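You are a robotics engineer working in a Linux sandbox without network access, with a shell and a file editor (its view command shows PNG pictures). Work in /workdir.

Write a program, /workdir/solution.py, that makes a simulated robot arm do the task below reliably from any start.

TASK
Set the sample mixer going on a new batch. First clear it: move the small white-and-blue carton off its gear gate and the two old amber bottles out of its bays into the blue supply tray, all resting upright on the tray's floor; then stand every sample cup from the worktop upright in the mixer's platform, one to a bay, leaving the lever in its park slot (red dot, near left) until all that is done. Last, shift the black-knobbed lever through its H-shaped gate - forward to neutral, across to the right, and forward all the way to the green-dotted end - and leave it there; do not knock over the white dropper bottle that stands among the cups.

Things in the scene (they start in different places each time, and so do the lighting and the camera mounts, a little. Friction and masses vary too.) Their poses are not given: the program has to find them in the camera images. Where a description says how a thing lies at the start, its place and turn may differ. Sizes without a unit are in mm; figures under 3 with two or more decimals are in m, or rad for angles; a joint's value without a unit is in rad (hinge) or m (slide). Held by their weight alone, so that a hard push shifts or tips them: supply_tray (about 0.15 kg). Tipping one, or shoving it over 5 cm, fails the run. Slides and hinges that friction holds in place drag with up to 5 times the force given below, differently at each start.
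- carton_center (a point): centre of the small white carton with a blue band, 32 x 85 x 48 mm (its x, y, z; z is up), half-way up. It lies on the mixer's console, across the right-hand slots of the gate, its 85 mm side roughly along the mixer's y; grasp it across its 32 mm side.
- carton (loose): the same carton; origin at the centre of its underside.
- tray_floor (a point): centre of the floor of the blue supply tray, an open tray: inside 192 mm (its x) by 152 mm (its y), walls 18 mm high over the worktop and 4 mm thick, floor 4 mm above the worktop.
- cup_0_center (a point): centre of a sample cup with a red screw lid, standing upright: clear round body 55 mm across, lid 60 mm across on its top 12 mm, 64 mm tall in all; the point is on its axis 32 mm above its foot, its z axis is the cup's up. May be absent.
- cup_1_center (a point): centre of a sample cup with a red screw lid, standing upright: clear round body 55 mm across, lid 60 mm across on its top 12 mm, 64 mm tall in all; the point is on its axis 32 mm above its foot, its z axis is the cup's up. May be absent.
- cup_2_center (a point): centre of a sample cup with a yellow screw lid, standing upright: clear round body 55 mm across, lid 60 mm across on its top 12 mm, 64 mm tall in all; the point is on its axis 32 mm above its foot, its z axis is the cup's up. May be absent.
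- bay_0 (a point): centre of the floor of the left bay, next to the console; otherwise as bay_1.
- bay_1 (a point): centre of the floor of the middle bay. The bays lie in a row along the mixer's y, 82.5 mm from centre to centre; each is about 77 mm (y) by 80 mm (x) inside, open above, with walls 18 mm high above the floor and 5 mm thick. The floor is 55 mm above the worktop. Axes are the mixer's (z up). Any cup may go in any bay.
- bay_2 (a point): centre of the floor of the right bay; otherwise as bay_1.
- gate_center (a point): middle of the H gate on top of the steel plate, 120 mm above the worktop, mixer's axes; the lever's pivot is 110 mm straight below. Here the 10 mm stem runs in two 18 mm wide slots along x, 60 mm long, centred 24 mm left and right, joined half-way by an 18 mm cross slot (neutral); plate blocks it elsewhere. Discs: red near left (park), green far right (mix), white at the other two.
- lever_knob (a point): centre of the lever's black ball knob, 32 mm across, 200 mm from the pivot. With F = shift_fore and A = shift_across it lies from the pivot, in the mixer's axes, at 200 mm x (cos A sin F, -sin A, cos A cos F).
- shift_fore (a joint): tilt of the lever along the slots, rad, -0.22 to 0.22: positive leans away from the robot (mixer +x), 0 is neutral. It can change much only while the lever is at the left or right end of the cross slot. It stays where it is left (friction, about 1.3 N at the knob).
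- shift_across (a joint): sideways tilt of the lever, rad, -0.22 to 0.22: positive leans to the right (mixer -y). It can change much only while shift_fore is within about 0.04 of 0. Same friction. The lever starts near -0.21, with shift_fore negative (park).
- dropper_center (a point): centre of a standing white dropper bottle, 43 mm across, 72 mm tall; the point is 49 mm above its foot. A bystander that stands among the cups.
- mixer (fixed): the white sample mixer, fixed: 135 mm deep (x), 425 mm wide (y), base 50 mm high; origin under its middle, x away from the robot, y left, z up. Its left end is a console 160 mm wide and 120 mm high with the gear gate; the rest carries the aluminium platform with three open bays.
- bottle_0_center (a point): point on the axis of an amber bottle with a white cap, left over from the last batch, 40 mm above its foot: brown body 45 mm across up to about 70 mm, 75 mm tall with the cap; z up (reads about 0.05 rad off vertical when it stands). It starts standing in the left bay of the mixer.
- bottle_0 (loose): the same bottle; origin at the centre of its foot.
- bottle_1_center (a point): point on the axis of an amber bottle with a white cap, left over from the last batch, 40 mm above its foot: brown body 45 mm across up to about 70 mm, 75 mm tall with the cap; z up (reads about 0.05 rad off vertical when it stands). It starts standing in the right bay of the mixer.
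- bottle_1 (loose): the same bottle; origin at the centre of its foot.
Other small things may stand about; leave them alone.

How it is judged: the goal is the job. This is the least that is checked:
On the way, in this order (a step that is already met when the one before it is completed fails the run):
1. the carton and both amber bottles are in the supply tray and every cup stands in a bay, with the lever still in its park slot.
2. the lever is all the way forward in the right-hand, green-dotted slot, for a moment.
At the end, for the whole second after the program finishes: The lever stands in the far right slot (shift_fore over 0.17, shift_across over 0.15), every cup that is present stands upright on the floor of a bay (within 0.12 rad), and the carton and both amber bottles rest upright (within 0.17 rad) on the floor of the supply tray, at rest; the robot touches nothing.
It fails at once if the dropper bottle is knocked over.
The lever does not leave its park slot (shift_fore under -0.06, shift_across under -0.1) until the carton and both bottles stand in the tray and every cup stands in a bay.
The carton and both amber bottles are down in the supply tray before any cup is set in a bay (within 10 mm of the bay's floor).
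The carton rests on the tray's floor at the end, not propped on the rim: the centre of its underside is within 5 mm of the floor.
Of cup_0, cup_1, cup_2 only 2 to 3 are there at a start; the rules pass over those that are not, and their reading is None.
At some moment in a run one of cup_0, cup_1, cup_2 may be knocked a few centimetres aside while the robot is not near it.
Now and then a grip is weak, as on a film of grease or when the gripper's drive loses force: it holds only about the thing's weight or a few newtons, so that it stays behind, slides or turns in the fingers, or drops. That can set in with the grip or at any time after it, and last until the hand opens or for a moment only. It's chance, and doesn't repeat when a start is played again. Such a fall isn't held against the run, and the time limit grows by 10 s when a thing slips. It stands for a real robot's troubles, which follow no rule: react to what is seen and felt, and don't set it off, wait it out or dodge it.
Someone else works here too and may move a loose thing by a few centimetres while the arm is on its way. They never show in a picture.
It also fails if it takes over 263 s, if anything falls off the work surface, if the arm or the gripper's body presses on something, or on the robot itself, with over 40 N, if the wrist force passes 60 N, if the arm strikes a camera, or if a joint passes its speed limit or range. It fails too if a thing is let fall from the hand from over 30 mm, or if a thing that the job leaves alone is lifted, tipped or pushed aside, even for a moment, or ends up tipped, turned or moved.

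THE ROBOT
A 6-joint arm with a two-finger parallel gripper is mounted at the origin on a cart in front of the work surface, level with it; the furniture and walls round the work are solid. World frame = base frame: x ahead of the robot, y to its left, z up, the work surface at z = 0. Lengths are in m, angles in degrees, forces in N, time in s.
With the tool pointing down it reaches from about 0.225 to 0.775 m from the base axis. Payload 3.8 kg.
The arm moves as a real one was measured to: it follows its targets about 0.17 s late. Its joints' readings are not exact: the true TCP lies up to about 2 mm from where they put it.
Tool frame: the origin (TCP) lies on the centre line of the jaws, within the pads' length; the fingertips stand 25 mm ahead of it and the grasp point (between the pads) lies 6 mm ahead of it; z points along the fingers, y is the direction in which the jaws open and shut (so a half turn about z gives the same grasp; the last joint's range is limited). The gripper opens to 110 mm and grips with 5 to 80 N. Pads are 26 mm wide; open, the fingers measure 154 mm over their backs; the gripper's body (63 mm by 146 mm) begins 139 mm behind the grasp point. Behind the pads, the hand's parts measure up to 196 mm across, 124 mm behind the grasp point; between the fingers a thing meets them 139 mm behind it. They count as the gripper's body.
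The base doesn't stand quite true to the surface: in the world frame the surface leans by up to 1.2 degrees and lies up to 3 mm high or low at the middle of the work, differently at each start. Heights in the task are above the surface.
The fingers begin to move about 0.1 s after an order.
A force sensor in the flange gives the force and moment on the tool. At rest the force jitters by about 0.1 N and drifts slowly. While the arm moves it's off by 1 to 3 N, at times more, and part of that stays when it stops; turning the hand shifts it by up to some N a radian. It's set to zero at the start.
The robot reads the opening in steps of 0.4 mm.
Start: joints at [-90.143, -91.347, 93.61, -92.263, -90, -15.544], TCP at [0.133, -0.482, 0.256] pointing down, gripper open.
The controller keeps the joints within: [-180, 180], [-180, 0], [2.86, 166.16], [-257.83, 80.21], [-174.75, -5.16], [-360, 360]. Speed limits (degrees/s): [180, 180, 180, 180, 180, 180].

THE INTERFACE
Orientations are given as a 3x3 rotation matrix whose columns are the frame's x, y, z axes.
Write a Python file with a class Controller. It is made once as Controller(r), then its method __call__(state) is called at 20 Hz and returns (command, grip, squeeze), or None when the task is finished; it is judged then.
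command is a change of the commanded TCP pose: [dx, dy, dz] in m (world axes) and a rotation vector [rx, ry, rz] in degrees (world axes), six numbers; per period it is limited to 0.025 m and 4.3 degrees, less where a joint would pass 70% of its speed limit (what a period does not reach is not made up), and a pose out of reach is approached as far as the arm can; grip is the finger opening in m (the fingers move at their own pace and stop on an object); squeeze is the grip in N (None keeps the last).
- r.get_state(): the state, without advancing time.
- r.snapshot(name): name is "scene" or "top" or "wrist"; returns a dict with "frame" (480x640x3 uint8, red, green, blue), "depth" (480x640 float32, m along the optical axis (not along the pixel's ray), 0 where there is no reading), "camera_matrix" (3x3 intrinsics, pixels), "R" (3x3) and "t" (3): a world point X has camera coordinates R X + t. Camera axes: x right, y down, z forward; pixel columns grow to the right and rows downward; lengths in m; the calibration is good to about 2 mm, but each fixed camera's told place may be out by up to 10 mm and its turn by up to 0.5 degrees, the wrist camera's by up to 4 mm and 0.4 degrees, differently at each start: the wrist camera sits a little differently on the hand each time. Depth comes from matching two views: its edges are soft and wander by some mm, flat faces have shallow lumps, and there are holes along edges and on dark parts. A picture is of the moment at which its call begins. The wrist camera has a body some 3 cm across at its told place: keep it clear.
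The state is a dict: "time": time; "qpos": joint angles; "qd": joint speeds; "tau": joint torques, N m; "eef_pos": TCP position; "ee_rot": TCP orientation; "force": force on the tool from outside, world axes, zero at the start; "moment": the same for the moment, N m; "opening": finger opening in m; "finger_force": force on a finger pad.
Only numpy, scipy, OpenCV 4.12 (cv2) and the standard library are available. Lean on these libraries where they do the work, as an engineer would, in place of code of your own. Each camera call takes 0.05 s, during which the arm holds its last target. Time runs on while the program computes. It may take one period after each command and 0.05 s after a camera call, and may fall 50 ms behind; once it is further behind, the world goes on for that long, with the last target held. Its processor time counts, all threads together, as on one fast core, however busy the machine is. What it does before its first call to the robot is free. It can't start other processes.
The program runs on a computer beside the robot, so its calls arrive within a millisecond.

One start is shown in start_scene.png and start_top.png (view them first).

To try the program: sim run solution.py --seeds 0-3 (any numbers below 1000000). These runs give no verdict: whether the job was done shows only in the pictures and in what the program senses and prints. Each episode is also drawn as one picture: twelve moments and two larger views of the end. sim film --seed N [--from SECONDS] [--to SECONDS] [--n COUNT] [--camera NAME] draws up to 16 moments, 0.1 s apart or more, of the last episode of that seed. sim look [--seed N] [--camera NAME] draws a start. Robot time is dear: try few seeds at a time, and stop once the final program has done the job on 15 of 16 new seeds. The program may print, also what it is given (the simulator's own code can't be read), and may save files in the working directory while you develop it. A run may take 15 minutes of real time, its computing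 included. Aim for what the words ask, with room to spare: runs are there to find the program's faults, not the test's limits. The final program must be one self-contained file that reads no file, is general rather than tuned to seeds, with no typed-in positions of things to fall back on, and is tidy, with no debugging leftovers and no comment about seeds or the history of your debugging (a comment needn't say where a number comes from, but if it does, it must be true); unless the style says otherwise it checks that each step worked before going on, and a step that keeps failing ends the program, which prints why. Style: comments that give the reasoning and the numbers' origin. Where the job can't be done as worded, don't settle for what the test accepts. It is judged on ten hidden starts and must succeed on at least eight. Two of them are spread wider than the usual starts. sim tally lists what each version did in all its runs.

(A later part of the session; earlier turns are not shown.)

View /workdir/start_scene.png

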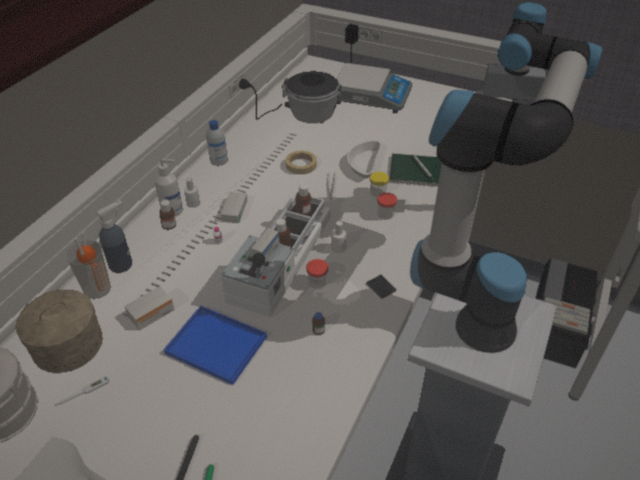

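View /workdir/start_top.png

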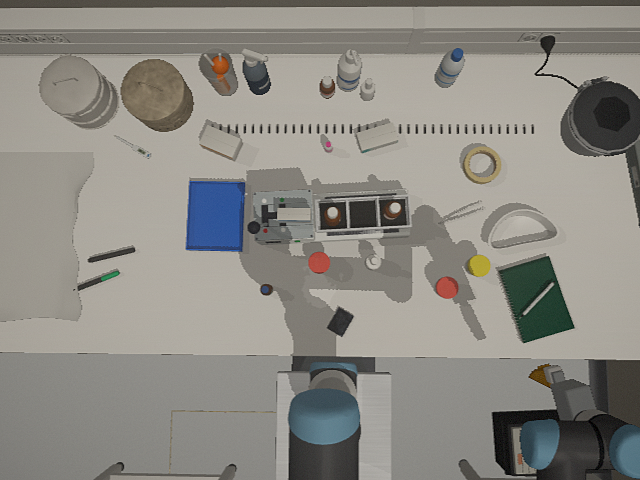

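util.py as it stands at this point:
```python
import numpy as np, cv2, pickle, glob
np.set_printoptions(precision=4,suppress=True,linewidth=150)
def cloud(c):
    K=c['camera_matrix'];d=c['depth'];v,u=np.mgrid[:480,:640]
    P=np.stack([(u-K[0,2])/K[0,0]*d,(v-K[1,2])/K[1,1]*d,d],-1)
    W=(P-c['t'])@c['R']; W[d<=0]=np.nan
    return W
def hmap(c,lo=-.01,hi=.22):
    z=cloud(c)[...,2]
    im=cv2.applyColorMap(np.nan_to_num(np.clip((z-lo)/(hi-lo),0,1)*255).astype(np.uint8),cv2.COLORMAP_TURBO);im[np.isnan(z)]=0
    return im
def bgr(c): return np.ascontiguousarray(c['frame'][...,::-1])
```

```bash
cd /workdir; cat > solution.py <<'E'
"""Clear the sample mixer, load the cups and shift its lever to "mix".

The top camera gives a rough map; the wrist camera, calibrated on the mixer, gives the
poses that are acted on. Each thing goes round one loop - find it, grasp it, carry it,
set it down, find it again - until it is seen standing at its goal, so a thing that was
moved, left behind, dropped or toppled is dealt with by the same code as any other.

Everything is in metres, radians and newtons, in the *table frame*: the base frame
turned and lifted so that the worktop is z = 0. A hand pose is the vector
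(x, y, z, yaw, lean_x, lean_y): pointing down with the tool's x at `yaw`, then leaned by
a horizontal rotation vector. Sizes are the task's unless a comment says "measured".
"""
from itertools import product

import cv2
import numpy as np
from scipy import ndimage
from scipy.optimize import least_squares
from scipy.sparse import coo_matrix
from scipy.sparse.csgraph import dijkstra
from scipy.spatial import cKDTree
from scipy.spatial.transform import Rotation

cv2.setNumThreads(1)
norm = np.linalg.norm
UP = np.array([0.0, 0.0, 1.0])
PERIOD = 0.05

# Hand, along the tool's z from the TCP.
TIP, GRASP_POINT, FULL_OPEN = 0.025, 0.006, 0.110
JAW_ROOM = 0.026        # opening beyond a thing's width: 13 mm a side for errors of some 3 mm
SQUEEZE = 30.0
MAX_LEAN = np.radians(50)   # standing a lying thing up takes 45 degrees each way
WORK_YAW = 1.5 * np.pi  # jaws along x and the camera on the left: clear of neighbouring bays
TRAVEL_Z = 0.275        # fingertips 24 mm over the knob at its highest (226 mm)

# Mixer, in its own frame. The y of the gate and of the middle bay, and the red dot's
# place, are measured from wrist pictures.
BAYS = np.array([[0.0, -0.0775 + 0.0825 * k, 0.055] for k in (1, 0, -1)])
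CONSOLE = np.array([0.0, 0.1325, 0.120])
PIVOT = np.array([0.0, 0.158, 0.010])
RED_DOT = np.array([-0.040, 0.182, 0.120])
LEVER_LENGTH, KNOB_RADIUS = 0.200, 0.016
SLOT_ACROSS = 0.205     # the stem is free from 0.18 (slot wall) to 0.22 (joint stop)
SLOT_END = 0.22

# Tray, in its own frame.
TRAY_INSIDE, TRAY_WALL, TRAY_FLOOR, TRAY_RIM = np.array([0.096, 0.076]), 0.004, 0.004, 0.018

CELL = 0.005            # height maps
MAP_ORIGIN, MAP_SHAPE = np.array([0.10, -0.80]), (170, 320)     # covers the arm's reach


class Stop(Exception):
    """A step keeps failing; the message says which."""


# ---------------------------------------------------------------- geometry

class Frame:
    """A rigid pose: `out` maps local points to the parent frame, `into` maps back."""

    def __init__(self, p=(0, 0, 0), R=np.eye(3)):
        self.p, self.R = np.array(p, float), R

    def out(self, points):
        return np.asarray(points) @ self.R.T + self.p

    def into(self, points):
        return (np.asarray(points) - self.p) @ self.R

    def __matmul__(self, other):
        return Frame(self.out(other.p), self.R @ other.R)

    def inverse(self):
        return Frame(-self.p @ self.R, self.R.T)

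    @property
    def yaw(self):
        return np.arctan2(self.R[1, 0], self.R[0, 0])


def turn(*rotvec):
    return cv2.Rodrigues(np.array(rotvec, float))[0]


def flat(x, y, yaw, z=0.0):
    return Frame((x, y, z), turn(0, 0, yaw))


def angle(a, b):
    return np.arctan2(norm(np.cross(a, b)), np.dot(a, b))


def swing(a, b):
    """Rotation vector of the shortest turn from direction a to direction b."""
    axis = np.cross(a, b)
    return axis / max(norm(axis), 1e-9) * angle(a, b)


def wrap(a, period=2 * np.pi):
    return (a + period / 2) % period - period / 2


def hand_frame(pose):
    return Frame(pose[:3], turn(pose[4], pose[5], 0) @ turn(0, 0, pose[3]) @ np.diag([1, -1, -1]))


def hand_pose(frame):
    """Inverse of hand_frame. Yaw is kept in 45..405 degrees, well inside joint 6's range."""
    lean = swing(-UP, frame.R[:, 2])
    yaw = Frame(R=turn(*-lean) @ frame.R).yaw
    return np.r_[frame.p, (yaw - np.pi / 4) % (2 * np.pi) + np.pi / 4, lean[:2]]


def raised(pose, z):
    return np.r_[pose[:2], z, pose[3:]]


def box(points, centre, half):
    """Signed distance to a box."""
    d = np.abs(points - centre) - half
    return norm(np.maximum(d, 0), axis=-1) + np.minimum(d.max(-1), 0)


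def cylinder(points, radius, z0, z1):
    """Signed distance to a cylinder on the z axis."""
    rz = np.stack([np.hypot(points[..., 0], points[..., 1]), points[..., 2]], -1)
    return box(rz, (0, (z0 + z1) / 2), (radius, (z1 - z0) / 2))


def mixer_distance(points):
    in_row = np.abs(points - BAYS[1])
    in_row[..., 1] = np.minimum(in_row[..., 1], np.abs(in_row[..., 1] - 0.0825))
    bays = box(in_row[..., :2], 0, (0.040, 0.03875))
    platform = box(points, (0, BAYS[1, 1], 0.0365), (0.045, 0.126, 0.0365))
    platform = np.maximum(platform, -np.maximum(bays, BAYS[1, 2] - points[..., 2]))
    base = box(points, (0, 0, 0), (0.0675, 0.2125, 0.050))
    console = box(points, (0, CONSOLE[1], 0), (0.066, 0.079, CONSOLE[2]))
    return np.minimum(np.minimum(base, console), platform)


def tray_distance(points):
    outside = box(points, 0, np.r_[TRAY_INSIDE + TRAY_WALL, TRAY_RIM])
    hollow = np.maximum(box(points[..., :2], 0, TRAY_INSIDE), TRAY_FLOOR - points[..., 2])
    return np.maximum(outside, -hollow)


def lever_axis(fore, across):
    return np.array([np.cos(across) * np.sin(fore), -np.sin(across), np.cos(across) * np.cos(fore)])


def lever_distance(points, fore, across):
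    axis, v = lever_axis(fore, across), points - PIVOT
    stem = norm(v - np.clip(v @ axis, 0, LEVER_LENGTH)[..., None] * axis, axis=-1) - 0.008
    return np.minimum(stem, norm(v - LEVER_LENGTH * axis, axis=-1) - KNOB_RADIUS)


def hand_points(opening):
    """Points on the outside of the hand, in the tool frame.

    The fingers thicken from the tip to 22 mm behind the pads and 43 mm at the root. The
    camera's place is the told one; the wrist is taken as 100 mm across.
    """
    fingers = [(x, side * (opening / 2 + share * np.interp(-z, (-TIP, 0.012, 0.06), (0.006, 0.022, 0.043))), z)
               for z in np.linspace(TIP, -0.11, 16) for x in (-0.013, 0, 0.013)
               for side in (-1, 1) for share in (0, 0.5, 1)]
    body = product((-0.032, 0, 0.032), np.linspace(-0.098, 0.098, 15), (-0.118, -0.16, -0.2))
    camera = product((-0.105, -0.085, -0.06), (-0.025, 0, 0.025), (-0.175, -0.215))
    wrist = product((-0.05, 0.05), (-0.03, 0.03), (-0.25, -0.3, -0.35))
    return np.array([*fingers, *body, *camera, *wrist])


def inner_wrist(hand):
    """Centre of joint 4 for a hand Frame, and whether the arm reaches it.

    The link lengths are a UR5e's, which the start pose agrees with. The elbow is kept
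    bent: 0.80 of the 0.817 m that the upper arm and forearm span.
    """
    joint5 = hand.out((0, 0, -0.316))
    radius = norm(joint5[:2])
    base = np.arctan2(joint5[1], joint5[0]) - np.arcsin(min(0.1333 / radius, 1))
    shoulder_axis = np.array([-np.sin(base), np.cos(base), 0])
    link = np.cross(shoulder_axis, hand.R[:, 2])
    joint4 = joint5 + 0.0997 * link / norm(link)
    span = norm(joint4 - 0.1333 * shoulder_axis - 0.1625 * UP)
    return joint4, radius > 0.27 and 0.25 < span < 0.80


def cells(points):
    index = np.floor((np.asarray(points)[..., :2] - MAP_ORIGIN) / CELL).astype(int)
    return tuple(np.moveaxis(np.clip(index, 0, np.array(MAP_SHAPE) - 1), -1, 0))


def cell_centres(index):
    return MAP_ORIGIN + (np.asarray(index) + 0.5) * CELL


def height_map(points):
    heights = np.zeros(MAP_SHAPE, np.float32)
    np.maximum.at(heights, cells(points), points[:, 2])
    return heights


def clusters(points, least):
    """Index arrays of the groups of at least `least` points that adjoin in plan."""
    labels = ndimage.label(height_map(points) > 0, np.ones((3, 3)))[0][cells(points)]
    return [np.flatnonzero(labels == k) for k in np.flatnonzero(np.bincount(labels) >= least)]


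def thin(items, count):
    return items[np.linspace(0, len(items) - 1, min(count, len(items))).astype(int)]


def robust_fit(residuals, start, scales=(0.008, 0.002)):
    """Least squares that first pulls in from afar, then ignores all but the close points."""
    for scale in scales:
        start = least_squares(lambda x: residuals(x) / scale, start, loss="cauchy", x_scale="jac",
                              ftol=1e-4, max_nfev=20).x
    return start


# ---------------------------------------------------------------- pictures

class View:
    """One picture as points in the table frame, with the colour classes the job needs."""

    def __init__(self, shot, camera, stride):
        self.camera, self.K, self.depth = camera, shot["camera_matrix"], shot["depth"]
        self.hsv = cv2.cvtColor(shot["frame"], cv2.COLOR_RGB2HSV)
        self.stride = stride
        # Soft depth edges leave points hanging in the air between near and far: drop them.
        kernel = np.ones((3, 3), np.uint8)
        nearest = cv2.erode(np.where(self.depth > 0, self.depth, np.float32(9)), kernel)
        smooth = (self.depth > 0) & (cv2.dilate(self.depth, kernel) - nearest < 0.03 * self.depth)
        self.valid = smooth[::stride, ::stride]
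        v, u = np.mgrid[:self.depth.shape[0]:stride, :self.depth.shape[1]:stride]
        self.points = camera.out(self.rays(u, v) * self.depth[::stride, ::stride, None])

    def rays(self, u, v):
        K = self.K
        return np.stack([(u - K[0, 2]) / K[0, 0], (v - K[1, 2]) / K[1, 1], np.ones(np.shape(u))], -1)

    def on_level(self, u, v, z):
        """Where the rays of pixels meet the level z: colour edges are sharper than depth's."""
        rays = self.rays(u, v) @ self.camera.R.T
        return self.camera.p + rays * (z - self.camera.p[2]) / rays[..., 2:]

    def colour(self, name, stride=None):
        """Hue and saturation only, as shadows and lighting change the brightness a lot."""
        step = stride or self.stride
        hue, saturation, value = np.moveaxis(self.hsv[::step, ::step], -1, 0)
        vivid = (saturation > 110) & (value > 20)
        red = (hue < 7) | (hue > 172)
        hues = {"red": red, "lid": red | ((hue > 20) & (hue < 35)),
                "amber": (hue > 2) & (hue < 20), "blue": (hue > 98) & (hue < 125)}
        return vivid & hues[name]

    def beyond(self, points):
        """How far behind each point the camera saw a surface; NaN where it can't tell."""
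        local = self.camera.into(points)
        pixel = local @ self.K.T
        u, v = np.rint(pixel[:, :2] / np.maximum(pixel[:, 2:], 1e-3)).astype(int).T
        rows, columns = self.depth.shape
        depth = self.depth[np.clip(v, 0, rows - 1), np.clip(u, 0, columns - 1)]
        seen = (u >= 0) & (u < columns) & (v >= 0) & (v < rows) & (depth > 0)
        return np.where(seen, depth - local[:, 2], np.nan)

    def hide_hand(self, hand, opening):
        x, y, z = np.moveaxis(hand.into(self.points), -1, 0)
        across = np.abs(y) - opening / 2
        fingers = (np.abs(x) < 0.02) & (across > -0.003) & (across < 0.05) & (z < TIP + 0.006)
        self.valid = self.valid & ~fingers & (z > -0.085)


def told_camera(shot):
    return Frame(shot["t"], shot["R"]).inverse()


def plane_frame(height, lean_x, lean_y):
    return Frame((0, 0, height), turn(lean_x, lean_y, 0))


def in_work_area(points):
    """Over the worktop and within the arm's reach."""
    return (points[..., 0] > 0.22) & (norm(points[..., :2], axis=-1) < 0.86) & (points[..., 2] > -0.04)


def rough_mixer(view):
    """(x, y, yaw) of the mixer, by matching its height profile to the top camera's map."""
    heights = height_map(view.points[view.valid & in_work_area(view.points)])
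    heights = np.minimum(cv2.morphologyEx(heights, cv2.MORPH_CLOSE, np.ones((3, 3))), CONSOLE[2])
    margin = 48     # cells: half the mixer's length and a little more
    heights = np.pad(heights, margin)
    grid = np.moveaxis(np.mgrid[-margin:margin + 1, -margin:margin + 1], 0, -1) * CELL
    best = (np.inf,)
    for yaw in np.radians(np.arange(-45, 46, 3)):
        local = grid @ turn(0, 0, yaw)[:2, :2]
        outline = box(local, 0, (0.0675, 0.2125))
        model = np.where(outline > 0, 0, np.where(local[..., 1] > 0.0525, CONSOLE[2], 0.06))
        misfit = cv2.matchTemplate(heights, model.astype(np.float32), cv2.TM_SQDIFF,
                                   mask=(outline < 0.02).astype(np.float32))
        index = np.unravel_index(misfit.argmin(), misfit.shape)
        best = min(best, (misfit[index], *cell_centres(index), yaw))
    return np.array(best[1:])


def rough_tray(view):
    points = view.points[view.valid & view.colour("blue") & in_work_area(view.points)]
    points = points[(points[:, 2] > -0.02) & (points[:, 2] < 0.04)] * (1, 1, 0) + TRAY_RIM * UP
    groups = clusters(points, 1000)     # the whole tray is some 4000 pixels
    if not groups:
        raise Stop("the supply tray is not in the top camera's picture")
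    centre, size, degrees = cv2.minAreaRect(points[max(groups, key=len), :2].astype(np.float32))
    return flat(*centre, wrap(np.radians(degrees + 90 * (size[0] < size[1])), np.pi))


def rough_cups(view):
    """Foot positions of the cups: lid-coloured patches of a lid's size at a lid's height."""
    points = view.points[view.valid & view.colour("lid") & in_work_area(view.points)]
    points = points[np.abs(points[:, 2] - CUP.height) < 0.02]
    return [points[group].mean(0) * (1, 1, 0) for group in clusters(points, 130)    # of some 400 pixels
            if np.ptp(points[group, :2], axis=0).max() < 0.08]


def fit_tray(view, tray):
    """Refit the tray's outline to where blue meets bare worktop; None if too little shows."""
    blue = view.colour("blue")
    low = view.valid & (view.points[..., 2] < TRAY_RIM + 0.006)
    v, u = np.nonzero(ndimage.binary_dilation(blue & low) & low & ~blue)
    edge = view.on_level(u * view.stride, v * view.stride, TRAY_RIM)
    edge = edge[box(tray.into(edge)[:, :2], 0, TRAY_INSIDE) < 0.08]
    if len(edge) < 60:
        return None
    start = np.r_[tray.p[:2], tray.yaw]

    def misfit(x):
        return box(flat(*x).into(edge)[:, :2], 0, TRAY_INSIDE + TRAY_WALL + 0.001)

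    # The weak pull towards the last pose settles what a partial outline leaves open.
    x = robust_fit(lambda x: np.r_[misfit(x), 0.05 * (x - start) * (1, 1, 0.1)], start, (0.03, 0.008, 0.002))
    return flat(*x) if np.mean(np.abs(misfit(x)) < 0.004) > 0.6 else None


def red_dot_pixel(view, mixer):
    """The park dot's centre in the picture, or None if it isn't wholly in sight."""
    v, u = np.nonzero(view.colour("red", 1))
    points = view.on_level(u, v, RED_DOT[2])
    near = norm(mixer.into(points) - RED_DOT, axis=1) < 0.015
    area = near.sum() * ((view.camera.p[2] - RED_DOT[2]) / view.K[0, 0]) ** 2
    return (u[near].mean(), v[near].mean()) if 0.85e-4 < area < 1.5e-4 else None   # 12 mm across, measured


# ---------------------------------------------------------------- things

class Shape:
    """A kind of thing, with its origin at the centre of its foot.

    `parts` are signed-distance functions; pixels of the colour `mark` belong to the first,
    which tells one end from the other and the thing from its look-alikes.
    """

    def __init__(self, name, parts, size, grasp_height, mark=None):
        self.name, self.parts, self.size, self.mark = name, parts, np.array(size), mark
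        self.height, self.grasp_height, self.round = size[2], grasp_height, size[0] == size[1]
        grid = np.mgrid[-0.048:0.049:0.006, -0.048:0.049:0.006, -0.003:0.1:0.006].reshape(3, -1).T
        grid = grid[np.abs(self.distance(grid)) < 0.0035]
        slope = np.stack([self.distance(grid + e) - self.distance(grid - e) for e in 1e-4 * np.eye(3)], -1)
        self.normals = slope / np.maximum(norm(slope, axis=1, keepdims=True), 1e-9)
        self.surface = grid - self.normals * self.distance(grid)[:, None]

    def distance(self, points):
        return np.min([part(points) for part in self.parts], axis=0)

    def misfit(self, points, marked):
        distances = [part(points) for part in self.parts]
        return np.where(marked, distances[0], np.min(distances, axis=0))


# Grasp heights keep the fingertips, 19 mm lower, over the bay walls and level with the
# tray's rim. The radii, and the bottle's heights, are measured from wrist pictures.
CARTON = Shape("carton", [lambda p: box(p, (0, 0, 0.024), (0.016, 0.0425, 0.024))], (0.032, 0.085, 0.048), 0.033)
BOTTLE = Shape("bottle", [lambda p: cylinder(p, 0.021, 0, 0.060), lambda p: cylinder(p, 0.0125, 0.04, 0.090)],
               (0.045, 0.045, 0.090), 0.045, "amber")
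CUP = Shape("cup", [lambda p: cylinder(p, 0.029, 0.052, 0.064), lambda p: cylinder(p, 0.0255, 0, 0.060)],
            (0.060, 0.060, 0.064), 0.050, "lid")


class Thing:
    def __init__(self, shape, frame, slot=None):
        self.shape, self.frame = shape, frame
        self.slot = slot        # where in the tray it should go, if there is room
        self.seen = False       # False while `frame` is only a guess

    @property
    def centre(self):
        return self.frame.out(self.shape.height / 2 * UP)

    @property
    def tilt(self):
        return angle(self.frame.R[:, 2], UP)

    @property
    def surface(self):
        return self.frame.out(self.shape.surface)

    def distance(self, points):
        return self.shape.distance(self.frame.into(points))


def fit_shape(shape, points, marked, start, free):
    """Fit a shape's pose from `start`, moving it along the rows of `free`.

    A row is (shift, rotation vector about the shape's centre) in the points' frame.
    """
    middle = Frame(shape.height / 2 * UP)
    centre = start.out(middle.p)

    def frame(x):
        step = x @ free
        return Frame(centre + step[:3], turn(*step[3:]) @ start.R) @ middle.inverse()

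    some = thin(np.arange(len(points)), 400)
    points, marked = points[some], marked[some]
    # The weak pull towards the start fixes a round thing's spin about its axis.
    return frame(robust_fit(lambda x: np.r_[shape.misfit(frame(x).into(points), marked), 0.003 * x],
                            np.zeros(len(free))))


def fit_quality(shape, frame, points, marked, view):
    """Near 1 if the pose explains the points and the camera doesn't see through it."""
    explained = np.abs(shape.misfit(frame.into(points), marked)) < 0.004
    if explained.sum() < 40 or (shape.mark and np.mean(marked[explained]) < 0.06):
        return 0.0
    surface = frame.out(shape.surface)
    sight = view.camera.p - surface
    facing = np.sum(shape.normals @ frame.R.T * sight, 1) > 0.4 * norm(sight, axis=1)
    beyond = view.beyond(surface[facing])
    solid, hollow = np.sum(np.abs(beyond) <= 0.007), np.sum(beyond > 0.007)
    return explained.mean() * solid / max(solid + hollow, 0.5 * facing.sum(), 1)


def fit_resting(shape, points, marked, view):
    """(quality, Frame) of a shape in a cluster: upright if that fits well, else in any attitude."""
    top = np.percentile(points[:, 2], 95)
    crown = points[points[:, 2] > top - 0.008, :2].astype(np.float32)
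    centre, size, degrees = cv2.minAreaRect(crown)
    across = wrap(np.radians(degrees + 90 * (size[0] > size[1])), np.pi)

    def attempt(start, free):
        frame = fit_shape(shape, points, marked, start, free)
        return fit_quality(shape, frame, points, marked, view), frame

    upright = attempt(flat(*centre, across, top - shape.height), np.eye(6)[[0, 1, 2, 5]])
    if upright[0] > 0.8:
        return upright
    if shape.round:
        attitudes = [turn(0, 0, yaw) @ turn(0, tilt, 0) for yaw in across + np.arange(4) * np.pi / 2
                     for tilt in (0.6, np.pi / 2)] + [turn(np.pi, 0, 0)]
    else:
        attitudes = [turn(0, 0, across) @ R for R in
                     (turn(0, np.pi / 2, 0), turn(np.pi / 2, 0, 0), turn(0.5, 0, 0), turn(-0.5, 0, 0))]
    fits = [attempt(upright[1], np.eye(6))]
    for R in attitudes:
        surface = shape.surface @ R.T
        start = np.r_[points[:, :2].mean(0) - surface[:, :2].mean(0), top - surface[:, 2].max()]
        fits.append(attempt(Frame(start, R), np.eye(6)))
    best = max(fits, key=lambda fit: fit[0])
    return best if best[0] > upright[0] + 0.07 else upright


class World:
    """What is known of the scene: models of the job's things and points for all else."""

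    def __init__(self, mixer, tray):
        self.mixer, self.tray = mixer, tray
        self.lever = (-0.2, -0.21)
        self.things = []
        self.others = np.empty((0, 3))

    def fixed_distance(self, points):
        return np.min([points[..., 2], mixer_distance(self.mixer.into(points)),
                       tray_distance(self.tray.into(points))], axis=0)

    def lever_distance(self, points):
        return lever_distance(self.mixer.into(points), *self.lever)

    def loose_mask(self, view, margin):
        """Pixels that show neither worktop, mixer, lever nor tray."""
        mask = view.valid & (view.points[..., 2] > margin) & in_work_area(view.points)
        points = view.points[mask]
        mask[mask] = np.minimum(self.fixed_distance(points), self.lever_distance(points)) > margin
        return cv2.morphologyEx(mask.astype(np.uint8), cv2.MORPH_OPEN, np.ones((2, 2)), anchor=(0, 0)).astype(bool) & mask

    def unexplained(self, points, margin, but=None):
        keep = np.ones(len(points), bool)
        for thing in self.things:
            if thing.seen and thing is not but:
                keep &= thing.distance(points) > margin
        return keep

    def absorb(self, view, margin):
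        """Replace the bystanders' points wherever this view had sight of them."""
        hidden = ~(view.beyond(self.others) > -0.015)
        points = np.vstack([self.others[hidden], view.points[self.loose_mask(view, margin)]])
        points = points[self.unexplained(points, margin + 0.004)]
        self.others = points[np.unique(np.floor(points / CELL), axis=0, return_index=True)[1]]

    def find(self, thing, view, radius):
        """Update a thing's pose from the nearest cluster that fits it; True if one does."""
        mask = self.loose_mask(view, 0.006)
        mask &= norm(view.points[..., :2] - thing.centre[:2], axis=-1) < radius + 0.05
        mask[mask] = self.unexplained(view.points[mask], 0.006, but=thing)
        points = view.points[mask]
        marked = view.colour(thing.shape.mark)[mask] if thing.shape.mark else np.zeros(len(points), bool)
        groups = [g for g in clusters(points, 80) if not thing.shape.mark or marked[g].mean() > 0.04]
        groups.sort(key=lambda g: norm(points[g, :2].mean(0) - thing.centre[:2]))
        for group in groups[:4]:
            quality, frame = fit_resting(thing.shape, points[group], marked[group], view)
            if quality > 0.5:
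                thing.frame, thing.seen = frame, True
                return True
        return False

    def find_knob(self, view):
        """Update the lever's angles; returns the knob's centre, or None if it isn't seen."""
        points = view.points[view.valid & (view.points[..., 2] > 0.19)]
        points = points[box(self.mixer.into(points), PIVOT + LEVER_LENGTH * UP, (0.07, 0.07, 0.025)) < 0]
        if len(points) < 30:
            return None
        knob = robust_fit(lambda c: norm(points - c, axis=1) - KNOB_RADIUS, np.median(points, 0) - 0.012 * UP)
        x, y, z = self.mixer.into(knob) - PIVOT
        if abs(norm((x, y, z)) - LEVER_LENGTH) > 0.01:
            return None
        self.lever = (np.arctan2(x, z), np.arctan2(-y, np.hypot(x, z)))
        return knob

    def bay_of(self, point):
        offsets = np.abs(self.mixer.into(point) - BAYS)[:, :2].max(1)
        return offsets.argmin() if offsets.min() < 0.04 else None

    def at_goal(self, thing):
        """Upright on the right floor; the limits lie inside the task's."""
        foot = thing.frame.p
        if not thing.seen or thing.tilt > 0.1:
            return False
        if thing.shape is CUP:
            return self.bay_of(foot) is not None and abs(foot[2] - BAYS[0, 2]) < 0.006
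        inside = box(self.tray.into(thing.surface)[:, :2], 0, TRAY_INSIDE).max() < 0.004
        return inside and abs(foot[2] - TRAY_FLOOR) < 0.006

    def choose(self, thing, candidates, opening, held=None):
        """The first hand pose of `candidates` with room all round, else the roomiest.

        Returns (pose, room): room is 1 with 4 mm to the rigid surroundings and 12 mm to
        anything that could be knocked, and 0 or less on touching. The hand comes straight
        down, so the bystanders' points count as columns standing on the worktop.
        """
        columns = np.vstack([self.others[self.others[:, 2] > drop] - drop * UP
                             for drop in np.arange(0, 0.2, 0.008)] + [[(0, 0, -1)]])
        tree = cKDTree(columns)
        neighbours = [t for t in self.things if t.seen and t is not thing]
        outline = hand_points(opening)
        load = held.out(thin(thing.shape.surface, 200)) if held else np.empty((0, 3))
        best = (None, -np.inf)
        for pose in candidates:
            hand = hand_frame(pose)
            joint4, reachable = inner_wrist(hand)
            if not (reachable and inner_wrist(hand_frame(raised(pose, pose[2] + 0.07)))[1]):
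                continue
            # The load is tested 10 mm up, where it doesn't touch its own floor.
            points = np.vstack([hand.out(outline), hand.out(load) + 0.01 * UP, joint4 - 0.07 * UP])
            room = self.fixed_distance(points).min() / 0.004
            if room <= best[1]:
                continue
            gaps = [tree.query(points, distance_upper_bound=0.02)[0].min() - 0.003,
                    self.lever_distance(points).min()] + [t.distance(points).min() for t in neighbours]
            room = min(room, min(gaps) / 0.012)
            if room > best[1]:
                best = (pose, room)
            if room >= 1:
                break
        return best

    def grasps(self, thing):
        """Hand poses with their jaw widths, best first.

        The nearer the fingers point along the thing's axis, from top to foot, the less the
        hand has to lean to stand it up; after that the usual yaw is preferred.
        """
        shape, R = thing.shape, thing.frame.R
        if shape.round:
            level = np.cross(R[:, 2], UP) if thing.tilt > 0.1 else self.mixer.R[:, 0]
            jaws = [(turn(*R[:, 2] * a) @ level, shape.size[0]) for a in np.arange(24) * np.pi / 12]
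        else:
            jaws = [(side * R[:, k], shape.size[k]) for k in (0, 1) for side in (1, -1)]
        grip = thing.frame.out(shape.grasp_height * UP)
        ranked = []
        for (jaw, width), degrees in product(jaws, (0, 20, -20, 45, -45, 70, -70, 90, -90, 135, -135, 180)):
            jaw = jaw - (jaw @ R[:, 2]) * R[:, 2]
            jaw /= norm(jaw)
            along = turn(*jaw * np.radians(degrees)) @ -R[:, 2]
            if abs(jaw[2]) > 0.4 or angle(along, -UP) > MAX_LEAN:
                continue
            for back in (0, 0.006, 0.012):
                pose = hand_pose(Frame(grip - (GRASP_POINT + back) * along, np.c_[np.cross(jaw, along), jaw, along]))
                cost = (abs(degrees) / 20 + back / 0.006 + abs(pose[3] - WORK_YAW - self.mixer.yaw) / 4
                        + 10 * abs(jaw[2]) + 100 * (width - shape.size[0]))
                ranked.append((cost, pose, width))
        return [(pose, width) for _, pose, width in sorted(ranked, key=lambda r: r[0])]

    def put_downs(self, thing, held, spots, yaws, attitude=0.0):
        """Hand poses that rest the held thing on each spot, its axis `attitude` off vertical."""
        axis = held.R[:, 2]
        bend = swing(-UP, axis)
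        bend *= 1 - attitude / max(norm(bend), 1e-9)
        for spot, yaw in product(spots, yaws):
            R = hand_frame((0, 0, 0, yaw, 0, 0)).R @ turn(*-bend)
            load = Frame(R=R) @ held
            centre = load.out(thing.shape.height / 2 * UP)
            yield hand_pose(Frame(spot - np.r_[centre[:2], load.out(thing.shape.surface)[:, 2].min()], R))

    def destination(self, thing, held, opening):
        """Where the hand should set down its load: at its goal, else on free worktop."""
        bend = angle(held.R[:, 2], -UP)
        attitude = np.pi / 2 * max(np.ceil((bend - MAX_LEAN - 0.1) / (np.pi / 2)), 0)
        turns = np.radians([0, 180, 90, -90, 45, -45, 135, -135])
        if attitude == 0:
            if thing.shape is CUP:
                taken = [self.bay_of(t.centre) for t in self.things if t is not thing and t.seen]
                spots = sorted((self.mixer.out(bay) for k, bay in enumerate(BAYS) if k not in taken),
                               key=lambda spot: norm(spot - thing.centre))
                yaws = self.mixer.yaw + WORK_YAW + turns
            else:
                grid = sorted(product(np.arange(-0.06, 0.061, 0.01), np.arange(-0.045, 0.046, 0.009)),
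                              key=lambda xy: norm(np.subtract(xy, thing.slot)))
                spots = self.tray.out([(*xy, TRAY_FLOOR) for xy in grid])
                yaws = self.tray.yaw + WORK_YAW + turns[[0, 2]]
            pose, room = self.choose(thing, self.put_downs(thing, held, spots, yaws), opening, held)
            if room > 0.3:
                return pose
        spots = np.array([(x, y, 0) for x in np.arange(0.32, 0.7, 0.04) for y in np.arange(-0.5, 0.5, 0.04)])
        obstacles = np.vstack([self.others] + [t.surface for t in self.things if t is not thing])
        free = np.minimum(cKDTree(obstacles[:, :2]).query(spots[:, :2])[0],
                          np.minimum(mixer_distance(self.mixer.into(spots)), box(self.tray.into(spots), 0, np.r_[TRAY_INSIDE, 1])))
        order = np.argsort(norm(spots - thing.centre, axis=1) - 5 * np.minimum(free, 0.11))
        pose, room = self.choose(thing, self.put_downs(thing, held, spots[order[:12]], WORK_YAW + turns, attitude), opening, held)
        if room < 0.3:
            raise Stop(f"there is no room to set the {thing.shape.name} down")
        return pose

    def route(self, thing, held, opening, start, goal):
        """Hand poses from over `start` to over `goal` that carry a thing low and clear.

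        A grip can fail at any time, so the route is the cheapest by length, by the height
        the load would fall and by its nearness to things it could knock over.
        """
        loose = height_map(np.vstack([self.others] + [t.surface for t in self.things if t.seen and t is not thing]))
        plan = cell_centres(np.moveaxis(np.indices(MAP_SHAPE), 0, -1))
        in_mixer = self.mixer.into(np.dstack([plan, np.zeros(MAP_SHAPE)]))[..., :2]
        ground = np.max([(box(in_mixer, 0, (0.0675, 0.2125)) < 0) * 0.073,
                         (box(in_mixer, CONSOLE[:2], (0.0675, 0.08)) < 0) * CONSOLE[2],
                         (box(self.tray.into(np.dstack([plan, np.zeros(MAP_SHAPE)]))[..., :2], 0, TRAY_INSIDE + TRAY_WALL) < 0) * TRAY_RIM], axis=0)
        knob = PIVOT + LEVER_LENGTH * lever_axis(*self.lever)
        stem = np.linspace(PIVOT, knob, 12)[6:]
        lever = np.max([(norm(in_mixer - p[:2], axis=-1) < r) * (p[2] + r)
                        for p, r in zip(stem, [0.008] * 5 + [KNOB_RADIUS])], axis=0)
        heights = np.max([loose, ground, lever], axis=0)

        # How far the hand and its load hang under the TCP, cell by cell, at any turn on
        # the way. Grown by 10 mm sideways and 25 mm downwards for errors and for sliding.
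        outline = np.vstack([hand_points(opening), held.out(thing.shape.surface)])
        swept = np.vstack([outline @ hand_frame(p).R.T for p in np.linspace(start, goal, 9)])
        swept = swept[swept[:, 2] < 0.2]
        reach = int(np.abs(swept[:, :2]).max() / CELL) + 4
        hang = np.full((2 * reach + 1,) * 2, -1.0)
        np.maximum.at(hang, tuple((reach - np.rint(swept[:, :2] / CELL).astype(int)).T), 0.025 - swept[:, 2])
        hang = ndimage.maximum_filter(hang, footprint=cv2.getStructuringElement(cv2.MORPH_ELLIPSE, (5, 5)))
        needed = ndimage.grey_dilation(heights, structure=hang, footprint=hang > -1, mode="constant")

        nearness = np.exp(-ndimage.distance_transform_edt(np.maximum(loose, lever) < 0.03) * CELL / 0.04)
        toll = 1 + 15 * (needed - ground) + 12 * nearness + 50 * (np.abs(norm(plan, axis=-1) - 0.53) > 0.23) + 50 * (plan[..., 0] < 0.3)
        index = np.arange(toll.size).reshape(MAP_SHAPE)
        edges = []
        for di, dj in ((0, 1), (1, 0), (1, 1), (1, -1)):
            a = index[1:-1, 1:-1].ravel()
            b = a + di * MAP_SHAPE[1] + dj
            climb = np.abs(needed.flat[a] - needed.flat[b])
            edges.append((a, b, np.hypot(di, dj) * CELL * (toll.flat[a] + toll.flat[b]) / 2 + 3 * climb))
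        a, b, cost = np.hstack(edges)
        graph = coo_matrix((cost, (a.astype(int), b.astype(int))), (toll.size,) * 2).tocsr()
        towards_goal = dijkstra(graph, False, index[cells(goal)], return_predecessors=True)[1]
        nodes = [index[cells(start)]]
        while towards_goal[nodes[-1]] >= 0:
            nodes.append(towards_goal[nodes[-1]])
        xy = cell_centres(np.column_stack(np.unravel_index(nodes, MAP_SHAPE)))
        xy = ndimage.gaussian_filter1d(np.vstack([[start[:2]] * 6, xy, [goal[:2]] * 6]), 2, axis=0, mode="nearest")

        # One rise and one descent, no steeper than 45 degrees.
        z = needed[cells(xy)]
        z[0], z[-1] = max(z[0], start[2]), max(z[-1], goal[2] + 0.02)
        z = np.minimum(np.maximum.accumulate(z), np.maximum.accumulate(z[::-1])[::-1])
        way = np.r_[0, np.cumsum(norm(np.diff(xy, axis=0), axis=1))]
        z = np.max(z - np.abs(way[:, None] - way), axis=1)
        return np.column_stack([xy, z, np.linspace(start[3:], goal[3:], len(z))])


# ---------------------------------------------------------------- the robot

class Controller:
    """The job is one generator, `run`; each value it yields is one period's command."""

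    def __init__(self, robot):
        self.robot = robot
        self.table = Frame()            # table frame in the base frame
        self.camera_error = Frame()     # correction of the wrist camera, in the tool frame
        self.grip, self.squeeze = FULL_OPEN, SQUEEZE
        self.job = self.run()

    def __call__(self, state):
        self.state = state
        try:
            command = next(self.job, None)
        except Stop as reason:
            print(f"Stopped at {state['time']:.0f} s: {reason}")
            return None
        return None if command is None else (command, self.grip, self.squeeze)

    def say(self, text):
        print(f"{self.state['time']:5.1f} s  {text}")

    # ---- motion

    @property
    def measured(self):
        """The hand's Frame in the base frame, by the joint readings."""
        return Frame(self.state["eef_pos"], self.state["ee_rot"])

    @property
    def hand(self):
        return self.table.inverse() @ self.measured

    @property
    def force(self):
        return self.state["force"] @ self.table.R

    def command(self, pose):
        """One period's step. Commands are changes, so the last target is kept in `sent`."""
        target = self.table @ hand_frame(pose)
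        step = np.r_[target.p - self.sent.p, Rotation.from_matrix(target.R @ self.sent.R.T).as_rotvec(degrees=True)]
        self.pose, self.sent = np.array(pose), target
        yield step

    def wait(self, seconds):
        for _ in range(round(seconds / PERIOD)):
            yield from self.command(self.pose)

    def settle(self):
        """Wait out the arm's lag."""
        for _ in range(16):
            if norm(self.measured.p - self.sent.p) < 0.0005 and np.abs(self.state["qd"]).max() < 1:
                return
            yield from self.wait(PERIOD)

    def follow(self, poses, speed, limit=20.0, watch=None):
        """Move through poses with a smooth start and stop; False if cut short.

        It is cut short when `watch` says so or the force changes by `limit`, plus 10 N for
        each radian turned, as the sensor's zero moves with the hand's turn.
        """
        poses = np.vstack([self.pose, poses])
        steps = np.diff(poses, axis=0)
        # Turning at 1.1 rad/s leaves joint 6 room under its limit for the base's share.
        times = np.r_[0, np.cumsum(np.maximum(norm(steps[:, :3], axis=1) / speed, norm(steps[:, 3:], axis=1) / 1.1) + 1e-6)]
        ramp = np.hanning(int(np.clip(speed / 0.03, 2, 10)) + 2)
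        pace = np.convolve(np.ones(int(times[-1] / PERIOD) + 1), ramp[1:-1])
        zero = self.force
        for t in np.cumsum(pace) / pace.sum() * times[-1]:
            yield from self.command([np.interp(t, times, column) for column in poses.T])
            pressed = norm(self.force - zero) > limit + 10 * norm(self.pose[3:] - poses[0, 3:])
            if pressed or (watch and watch()):
                yield from self.command(np.r_[self.hand.p, self.pose[3:]])     # take back the lag
                return False
        return True

    def travel(self, pose):
        """Move the empty hand: up, across over everything, and to the pose's height."""
        if self.pose[2] < TRAVEL_Z - 0.01:
            way = [self.reachable(raised(self.pose, TRAVEL_Z))]
            yield from self.follow(way, 0.25, limit=30)
        way = [self.reachable(raised(pose, max(pose[2], TRAVEL_Z))), pose]
        for waypoint in way:
            if norm(waypoint - self.pose) > 1e-4 and not (yield from self.follow([waypoint], 0.3)):
                raise Stop("the hand met something on its way")
        yield from self.settle()
        if norm(self.measured.p - self.sent.p) > 0.002:     # the controller cut some steps short
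            self.sent, self.pose = self.measured, hand_pose(self.hand)
            yield from self.follow([pose], 0.1)
            yield from self.settle()

    @staticmethod
    def reachable(pose):
        """The pose, drawn towards the middle of the arm's range as far as reach demands."""
        pose = np.array(pose, float)
        for _ in range(40):
            if inner_wrist(hand_frame(pose))[1]:
                break
            pose[:2] *= 0.99 if norm(pose[:2]) > 0.5 else 1.02
        return pose

    def set_jaws(self, opening, squeeze=SQUEEZE):
        """Order an opening and wait until the fingers have stopped."""
        self.grip, self.squeeze = min(opening, FULL_OPEN), squeeze
        readings = []
        while len(readings) < 6 or (np.ptp(readings[-4:]) > 0.0005 and len(readings) < 50):
            yield from self.wait(PERIOD)
            readings.append(self.state["opening"])

    # ---- looking

    def shoot(self):
        self.state = self.robot.get_state()
        return self.robot.snapshot("wrist"), self.measured, self.state["opening"]

    def wrist_view(self, shot, hand, opening):
        to_table = self.table.inverse()
        view = View(shot, to_table @ hand @ self.camera_error @ hand.inverse() @ told_camera(shot), 2)
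        view.hide_hand(to_table @ hand, opening)
        return view

    def look(self):
        view = self.wrist_view(*self.shoot())
        self.world.tray = fit_tray(view, self.world.tray) or self.world.tray
        return view

    def look_from_above(self, point):
        """Open the hand and look with the camera nearly over a point, clear of the fingers."""
        yaw = WORK_YAW + self.world.mixer.yaw
        if self.pose[2] < TRAVEL_Z - 0.01:
            yield from self.follow([self.reachable(raised(self.pose, TRAVEL_Z))], 0.25, limit=30)
        self.grip = FULL_OPEN
        yield from self.travel(self.reachable([point[0], point[1] - 0.04, TRAVEL_Z, yaw, 0, 0]))
        return self.look()

    def top_view(self):
        shot = self.robot.snapshot("top")
        return View(shot, self.top_to_table @ told_camera(shot), 1)

    def survey(self):
        """Map the scene with the top camera, then make the map exact with the wrist's."""
        shot = self.robot.snapshot("top")
        view = View(shot, told_camera(shot), 1)
        points = thin(view.points[view.valid & in_work_area(view.points)], 3000)
        plane = robust_fit(lambda x: plane_frame(*x).into(points)[:, 2], np.zeros(3))
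        self.top_to_table = plane_frame(*plane).inverse()
        top = View(shot, self.top_to_table @ told_camera(shot), 1)
        rough = flat(*rough_mixer(top))

        # Two views a quarter turn apart, both with the camera a little in front of the
        # console, where the lever doesn't hide the red dot.
        shots = []
        for tcp, yaw in (((-0.10, 0.04, 0.30), np.pi), ((-0.02, -0.01, 0.30), WORK_YAW)):
            yield from self.travel(self.reachable([*rough.out(tcp), yaw + rough.yaw, 0, 0]))
            shots.append(self.shoot())
        mixer = self.calibrate(shots, rough)
        self.pose = hand_pose(self.table.inverse() @ self.sent)

        # The mixer, seen by both cameras, takes most of the error out of the top one.
        self.top_to_table = Frame(mixer.p - rough.p) @ self.top_to_table
        top = View(shot, self.top_to_table @ told_camera(shot), 1)
        world = self.world = World(mixer, rough_tray(top))
        # The carton goes to the far end of the tray, the bottles side by side at the near end.
        self.old_batch = [Thing(CARTON, mixer @ Frame(CONSOLE), (0.05, 0)),
                          Thing(BOTTLE, mixer @ Frame(BAYS[0]), (-0.04, 0.036)),
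                          Thing(BOTTLE, mixer @ Frame(BAYS[2]), (-0.04, -0.036))]
        self.cups = [Thing(CUP, Frame(foot)) for foot in rough_cups(top)]
        if not 2 <= len(self.cups) <= 3:
            raise Stop(f"{len(self.cups)} cups are in sight, not two or three")
        world.things = self.old_batch + self.cups
        views = [self.wrist_view(*s) for s in shots]
        world.find_knob(views[1])
        for thing in self.old_batch:
            world.find(thing, views[0], 0.06)
        for cup in self.cups:
            cup.seen = True
        world.absorb(top, 0.018)
        self.clutter = cKDTree(top.points[top.valid & (top.points[..., 2] > 0.015)][
            world.unexplained(top.points[top.valid & (top.points[..., 2] > 0.015)], 0.025)])
        for view in views:
            world.absorb(view, 0.008)

    def calibrate(self, shots, rough):
        """Fit the worktop, the mixer and the wrist camera's tilt and sideways offset together.

        The camera's errors turn with the hand and the scene doesn't, which parts the two.
        Returns the mixer's Frame.
        """
        views = [self.wrist_view(*s) for s in shots]
        hands = [s[1] for s in shots]
        eye = hands[0].into(views[0].camera.p)
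        clouds = []
        for view in views:
            points = view.points[view.valid & in_work_area(view.points)]
            near = mixer_distance(rough.into(points)) < 0.025
            clouds.append(np.vstack([thin(points[near], 4000), thin(points[~near], 1000)]))

        def unpack(x):
            error = Frame(eye + (*x[6:8], 0), turn(*x[8:], 0)) @ Frame(-eye)
            table, mixer = plane_frame(*x[:3]), flat(*x[3:6])
            return table, mixer, error, [(table @ mixer).inverse() @ h @ error @ h.inverse() for h in hands]

        def residuals(x, dots):
            parts = [0.02 * x[6:]]
            for to_mixer, cloud, view, dot in zip(unpack(x)[3], clouds, views, dots):
                points = to_mixer.out(cloud)
                parts.append(np.minimum(points[:, 2], mixer_distance(points)))
                if dot:     # a sharp colour landmark, worth many depth points
                    camera = to_mixer @ view.camera
                    ray = camera.R @ view.rays(*dot)
                    miss = camera.p + ray * (RED_DOT[2] - camera.p[2]) / ray[2] - RED_DOT
                    parts.append(np.tile(miss[:2], 300))
            return np.concatenate(parts)

        x = robust_fit(lambda x: residuals(x, (None, None)), np.r_[0, 0, 0, rough.p[:2], rough.yaw, 0, 0, 0, 0], (0.006,))
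        self.table, mixer, self.camera_error, _ = unpack(x)
        dots = [red_dot_pixel(self.wrist_view(*s), mixer) for s in shots]
        x = robust_fit(lambda x: residuals(x, dots), x, (0.003,))
        if np.mean(np.abs(residuals(x, dots)) < 0.004) < 0.6:
            raise Stop("the mixer's model doesn't fit the wrist camera's pictures")
        self.table, mixer, self.camera_error, _ = unpack(x)
        return mixer

    def spot(self, thing, view, radius):
        found = self.world.find(thing, view, radius)
        self.world.absorb(view, 0.008)
        return found

    def locate(self, thing):
        """Find a thing: where it should be, else wherever the top camera sees something new."""
        view = yield from self.look_from_above(thing.centre)
        if self.spot(thing, view, 0.08) or self.spot(thing, view, 0.25):
            return
        self.say(f"searching for the {thing.shape.name}")
        thing.seen = False
        yield from self.travel(np.array([0.35, -0.1, TRAVEL_Z, np.pi, 0, 0]))     # round the base
        yield from self.travel(self.park)
        top = self.top_view()
        points = top.points[self.world.loose_mask(top, 0.015)]
        points = points[self.world.unexplained(points, 0.015) & (self.clutter.query(points)[0] > 0.012)]
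        places = [points[group].mean(0) for group in clusters(points, 40)]
        places.sort(key=lambda place: norm(place - thing.centre))
        for place in places[:3]:
            thing.frame = Frame(place)
            yield from self.travel(np.array([0.35, -0.1, TRAVEL_Z, np.pi, 0, 0]))
            view = yield from self.look_from_above(place)
            if self.spot(thing, view, 0.1):
                return
        raise Stop(f"the {thing.shape.name} can't be found")

    def see_in_hand(self, thing, held):
        """The load's Frame in the tool frame as the camera sees it now; None if it is gone.

        Flat pads leave it three freedoms: along x and z, and turning about the jaws' axis.
        """
        view, hand = self.look(), self.hand
        local = hand.into(view.points)
        mask = view.valid & (thing.shape.distance(held.into(local)) < 0.035) & (np.abs(local[..., 1]) < self.state["opening"] / 2)
        mask[mask] = self.world.fixed_distance(view.points[mask]) > 0.005
        if mask.sum() < 100:
            return None
        marked = view.colour(thing.shape.mark)[mask] if thing.shape.mark else np.zeros(mask.sum(), bool)
        held = fit_shape(thing.shape, local[mask], marked, held, np.eye(6)[[0, 2, 4]])
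        if fit_quality(thing.shape, hand @ held, view.points[mask], marked, view) < 0.4:
            return None
        thing.frame = hand @ held
        self.world.absorb(view, 0.008)
        return held

    # ---- handling

    def pick(self, thing):
        """Close the fingers on a thing; returns its Frame in the tool frame, or None."""
        world = self.world
        for _ in range(3):
            grasps = world.grasps(thing)
            if not grasps:
                raise Stop(f"the {thing.shape.name} lies so that the jaws can't take it")
            width = grasps[0][1]
            for extra in (JAW_ROOM, JAW_ROOM / 2):
                opening = min(width + extra, FULL_OPEN)
                pose, room = world.choose(thing, [p for p, w in grasps if w == width], opening)
                if room > 0.5:
                    break
            if room < 0:
                raise Stop(f"there is no room for the fingers at the {thing.shape.name}")
            hover = raised(pose, thing.surface[:, 2].max() + TIP + 0.025)
            if self.pose[2] >= TRAVEL_Z - 0.01 or norm(hover[3:] - self.pose[3:]) > 0.2 or norm(hover[:2] - self.pose[:2]) > 0.01:
                yield from self.travel(hover)
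            # Look again from close by: it may have been moved while the arm was on its way.
            before = thing.frame
            if not self.spot(thing, self.look(), 0.06):
                return None
            shift = thing.centre - before.out(thing.shape.height / 2 * UP)
            if norm(shift) < 0.005 and angle(before.R[:, 2], thing.frame.R[:, 2]) < 0.2:
                break
        else:
            return None
        pose = pose + np.r_[shift, 0, 0, 0]
        self.grip = opening
        yield from self.follow([raised(pose, self.pose[2])], 0.1)
        yield from self.set_jaws(opening)
        if not (yield from self.follow([pose], 0.07, limit=8)):
            self.say("the fingers met something")
            return None
        yield from self.settle()
        yield from self.set_jaws(0)
        if abs(self.state["opening"] - width) > 0.012:
            self.say(f"the jaws shut to {1000 * self.state['opening']:.0f} mm, not on the {thing.shape.name}")
            yield from self.set_jaws(opening)
            return None
        held = self.hand.inverse() @ thing.frame
        held.p[1] -= held.out(thing.shape.grasp_height * UP)[1]     # the jaws have centred it
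        return held

    def set_down(self, pose, opening):
        """Lower the load until it is felt to rest, and let go; False if it stops too high."""
        yield from self.follow([raised(pose, self.pose[2])], 0.08)
        yield from self.settle()
        if (yield from self.follow([raised(pose, pose[2] + 0.006)], 0.07, limit=7)):
            yield from self.settle()
            yield from self.follow([raised(pose, pose[2] - 0.006)], 0.012, limit=3)
        yield from self.wait(0.2)
        if self.hand.p[2] > pose[2] + 0.008:
            return False
        yield from self.set_jaws(opening)
        return True

    def transfer(self, thing):
        """One try at taking a thing to its goal, or to a better attitude on the way there."""
        world, name = self.world, thing.shape.name
        held = yield from self.pick(thing)
        if held is None:
            return
        width, origin = self.state["opening"], self.pose
        opening = min(width + 0.02, FULL_OPEN)

        def lost():
            return self.state["opening"] < width - 0.012

        def give_up(text):
            self.say(f"the {name} {text}")
            thing.frame, thing.seen = self.hand @ held, False
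            yield from self.set_jaws(opening)

        # See that it came along before it is taken anywhere.
        held = self.see_in_hand(thing, held) or held
        yield from self.follow([raised(origin, origin[2] + 0.015)], 0.08, watch=lost)
        yield from self.settle()
        lifted = None if lost() else self.see_in_hand(thing, held)
        if lifted is None or norm(lifted.p - held.p) > 0.006:
            if not lost():
                yield from self.follow([origin], 0.02, limit=3)
            yield from give_up("slipped on lifting")
            return
        held = lifted

        for _ in range(4):
            goal = world.destination(thing, held, opening)
            if norm(goal[:2] - self.pose[:2]) < 0.012 and norm(goal[3:] - self.pose[3:]) < 0.15:
                if (yield from self.set_down(goal, opening)):
                    thing.frame = self.hand @ held
                    return
                self.say(f"the {name} met something on its way down")
                yield from self.follow([raised(self.pose, self.pose[2] + 0.03)], 0.08, watch=lost)
            else:
                route = world.route(thing, held, width, self.pose, goal)
                if (yield from self.follow([raised(self.pose, route[0, 2])], 0.15, watch=lost)):
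                    yield from self.follow(route, 0.18, limit=12, watch=lost)
            yield from self.settle()
            if lost():
                yield from give_up("was dropped")
                return
            held = self.see_in_hand(thing, held) or held
        raise Stop(f"the {name} can't be set down")

    def deliver(self, thing):
        for _ in range(6):
            yield from self.locate(thing)
            if self.world.at_goal(thing):
                self.say(f"{thing.shape.name} in place")
                return
            yield from self.transfer(thing)
        raise Stop(f"the {thing.shape.name} didn't get to its place in six tries")

    def make_sure(self, things):
        """Look at things again, all at once, and put right any that isn't at its goal."""
        for _ in range(3):
            view = yield from self.look_from_above(np.mean([t.centre for t in things], axis=0))
            astray = [t for t in things if not (self.world.find(t, view, 0.05) and self.world.at_goal(t))]
            if not astray:
                return
            for thing in astray:
                yield from self.deliver(thing)

    # ---- the lever

    def lever_pose(self, fore, across, offset):
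        """The hand leans with the lever, so that the ball needn't roll between the pads.

        It leans 0.15 rad less far forward than the lever, which saves reach.
        """
        lever = Frame(PIVOT, turn(0, fore, 0) @ turn(across, 0, 0))
        grasp = Frame(LEVER_LENGTH * UP, turn(0, -0.15, 0)) @ hand_frame((0, 0, GRASP_POINT - 0.002, WORK_YAW, 0, 0))
        return hand_pose(Frame(offset) @ self.world.mixer @ lever @ grasp)

    def shift_lever(self, knob):
        """Grasp the knob and take it through the gate from wherever it stands."""
        fore, across = self.world.lever
        offset = knob - self.world.mixer.out(PIVOT + LEVER_LENGTH * lever_axis(fore, across))
        pose = self.lever_pose(fore, across, offset)
        opening = 2 * KNOB_RADIUS + JAW_ROOM
        self.grip = opening
        yield from self.travel(raised(pose, TRAVEL_Z))
        if not (yield from self.follow([pose], 0.07, limit=8)):
            return
        yield from self.settle()
        zero = self.force
        yield from self.set_jaws(0, 20)
        corners = [(fore, across), (0, max(across, -SLOT_ACROSS)), (0, SLOT_ACROSS), (SLOT_END, SLOT_ACROSS)]
        if across > 0.17:
            corners = [corners[0], corners[-1]]
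        for a, b in zip(corners, corners[1:]):
            way = [self.lever_pose(*angles, offset) for angles in np.linspace(a, b, 12)]
            # The lever's own drag is up to 6.5 N.
            arrived = yield from self.follow(way, 0.03, limit=18, watch=lambda: self.state["opening"] < 0.024)
            yield from self.settle()
            self.say(f"lever {arrived} {self.force - zero} {self.state['opening']}")
            if not arrived:
                break
        yield from self.set_jaws(opening)

    def start_mixer(self):
        gate = self.world.mixer.out(PIVOT)
        for _ in range(5):
            knob = self.world.find_knob((yield from self.look_from_above(gate - (0, 0.03, 0))))
            if knob is None:
                continue
            fore, across = self.world.lever
            self.say(f"lever at fore {fore:.3f}, across {across:.3f}")
            if fore > 0.195 and across > 0.17:
                return
            yield from self.shift_lever(knob)
        raise Stop("the lever didn't get to the green dot")

    # ---- the job

    def run(self):
        self.sent = self.measured
        self.pose = hand_pose(self.hand)
        self.park = raised(self.pose, TRAVEL_Z)     # at the start the arm hides nothing
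        yield from self.survey()
        for thing in self.old_batch:
            yield from self.deliver(thing)
        yield from self.make_sure(self.old_batch)
        for cup in self.cups:
            yield from self.deliver(cup)
        yield from self.make_sure(self.cups)
        yield from self.make_sure(self.old_batch)
        yield from self.start_mixer()
        self.say("done")
E
cat > t1.py <<'E'
from util import *
import solution as S, time
for f in sorted(glob.glob('data/p1*')):
    d=pickle.load(open(f,'rb'));w=d['w']
    t=time.time()
    shot=d['top'];view=S.View(shot,S.told_camera(shot),1)
    points = S.thin(view.points[view.valid & S.in_work_area(view.points)], 3000)
    plane = S.robust_fit(lambda x: S.plane_frame(*x).into(points)[:, 2], np.zeros(3))
    top=S.View(shot,S.plane_frame(*plane).inverse()@S.told_camera(shot),1)
    r=S.rough_mixer(top);tr=S.rough_tray(top);cups=S.rough_cups(top);print(r,tr.p,tr.yaw,cups,time.time()-t)
    C=S.Controller(None);sh=[(c,S.Frame(c['st']['eef_pos'],c['st']['ee_rot']),c['st']['opening']) for c in w]
    rd=S.red_dot_pixel
    for fn in (lambda *a:None,rd):
      for pair in((1,4),(2,3)):
        S.red_dot_pixel=fn;C=S.Controller(None)
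        t=time.time();m=C.calibrate([sh[i] for i in pair],S.flat(*r));print(m.p,m.yaw,C.table.p,C.table.R[:,2],C.camera_error.out([0,0,.1]),[rd(C.wrist_view(*sh[i]),m) is not None for i in pair],time.time()-t)
    W=S.World(m,tr)
    W.things=[S.Thing(S.CARTON,m@S.Frame(S.CONSOLE)),S.Thing(S.BOTTLE,m@S.Frame(S.BAYS[0])),S.Thing(S.BOTTLE,m@S.Frame(S.BAYS[2]))]+[S.Thing(S.CUP,S.Frame(c)) for c in cups]
    vs=[C.wrist_view(*s) for s in sh]
    fr=S.fit_resting
    def fr2(*a):
        q=fr(*a);print('  q %.2f'%q[0],end='');return q
    S.fit_resting=fr2
    for th in W.things:
        print(th.shape.name)
        for v in vs[:5]:
            t=time.time()
            if W.find(th,v,.05):print(m.into(th.frame.p),round(th.tilt,2),round(th.frame.yaw,3),round(time.time()-t,2))
    S.fit_resting=fr
    for v in vs:
        k=W.find_knob(v);t=S.fit_tray(v,tr);print(k if k is None else (m.into(k),np.array(W.lever)),t and (t.p,t.yaw))
E
python3 t1.py
```

```text
Traceback (most recent call last):
  File "/workdir/t1.py", line 10, in <module>
    r=S.rough_mixer(top);tr=S.rough_tray(top);cups=S.rough_cups(top);print(r,tr.p,tr.yaw,cups,time.time()-t)
  File "/workdir/solution.py", line 301, in rough_mixer
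    misfit = cv2.matchTemplate(heights, model.astype(np.float32), cv2.TM_SQDIFF,
cv2.error: OpenCV(4.12.0) /io/opencv/modules/imgproc/src/templmatch.cpp:1168: error: (-215:Assertion failed) (depth == CV_8U || depth == CV_32F) && type == _templ.type() && _img.dims() <= 2 in function 'matchTemplate'
```

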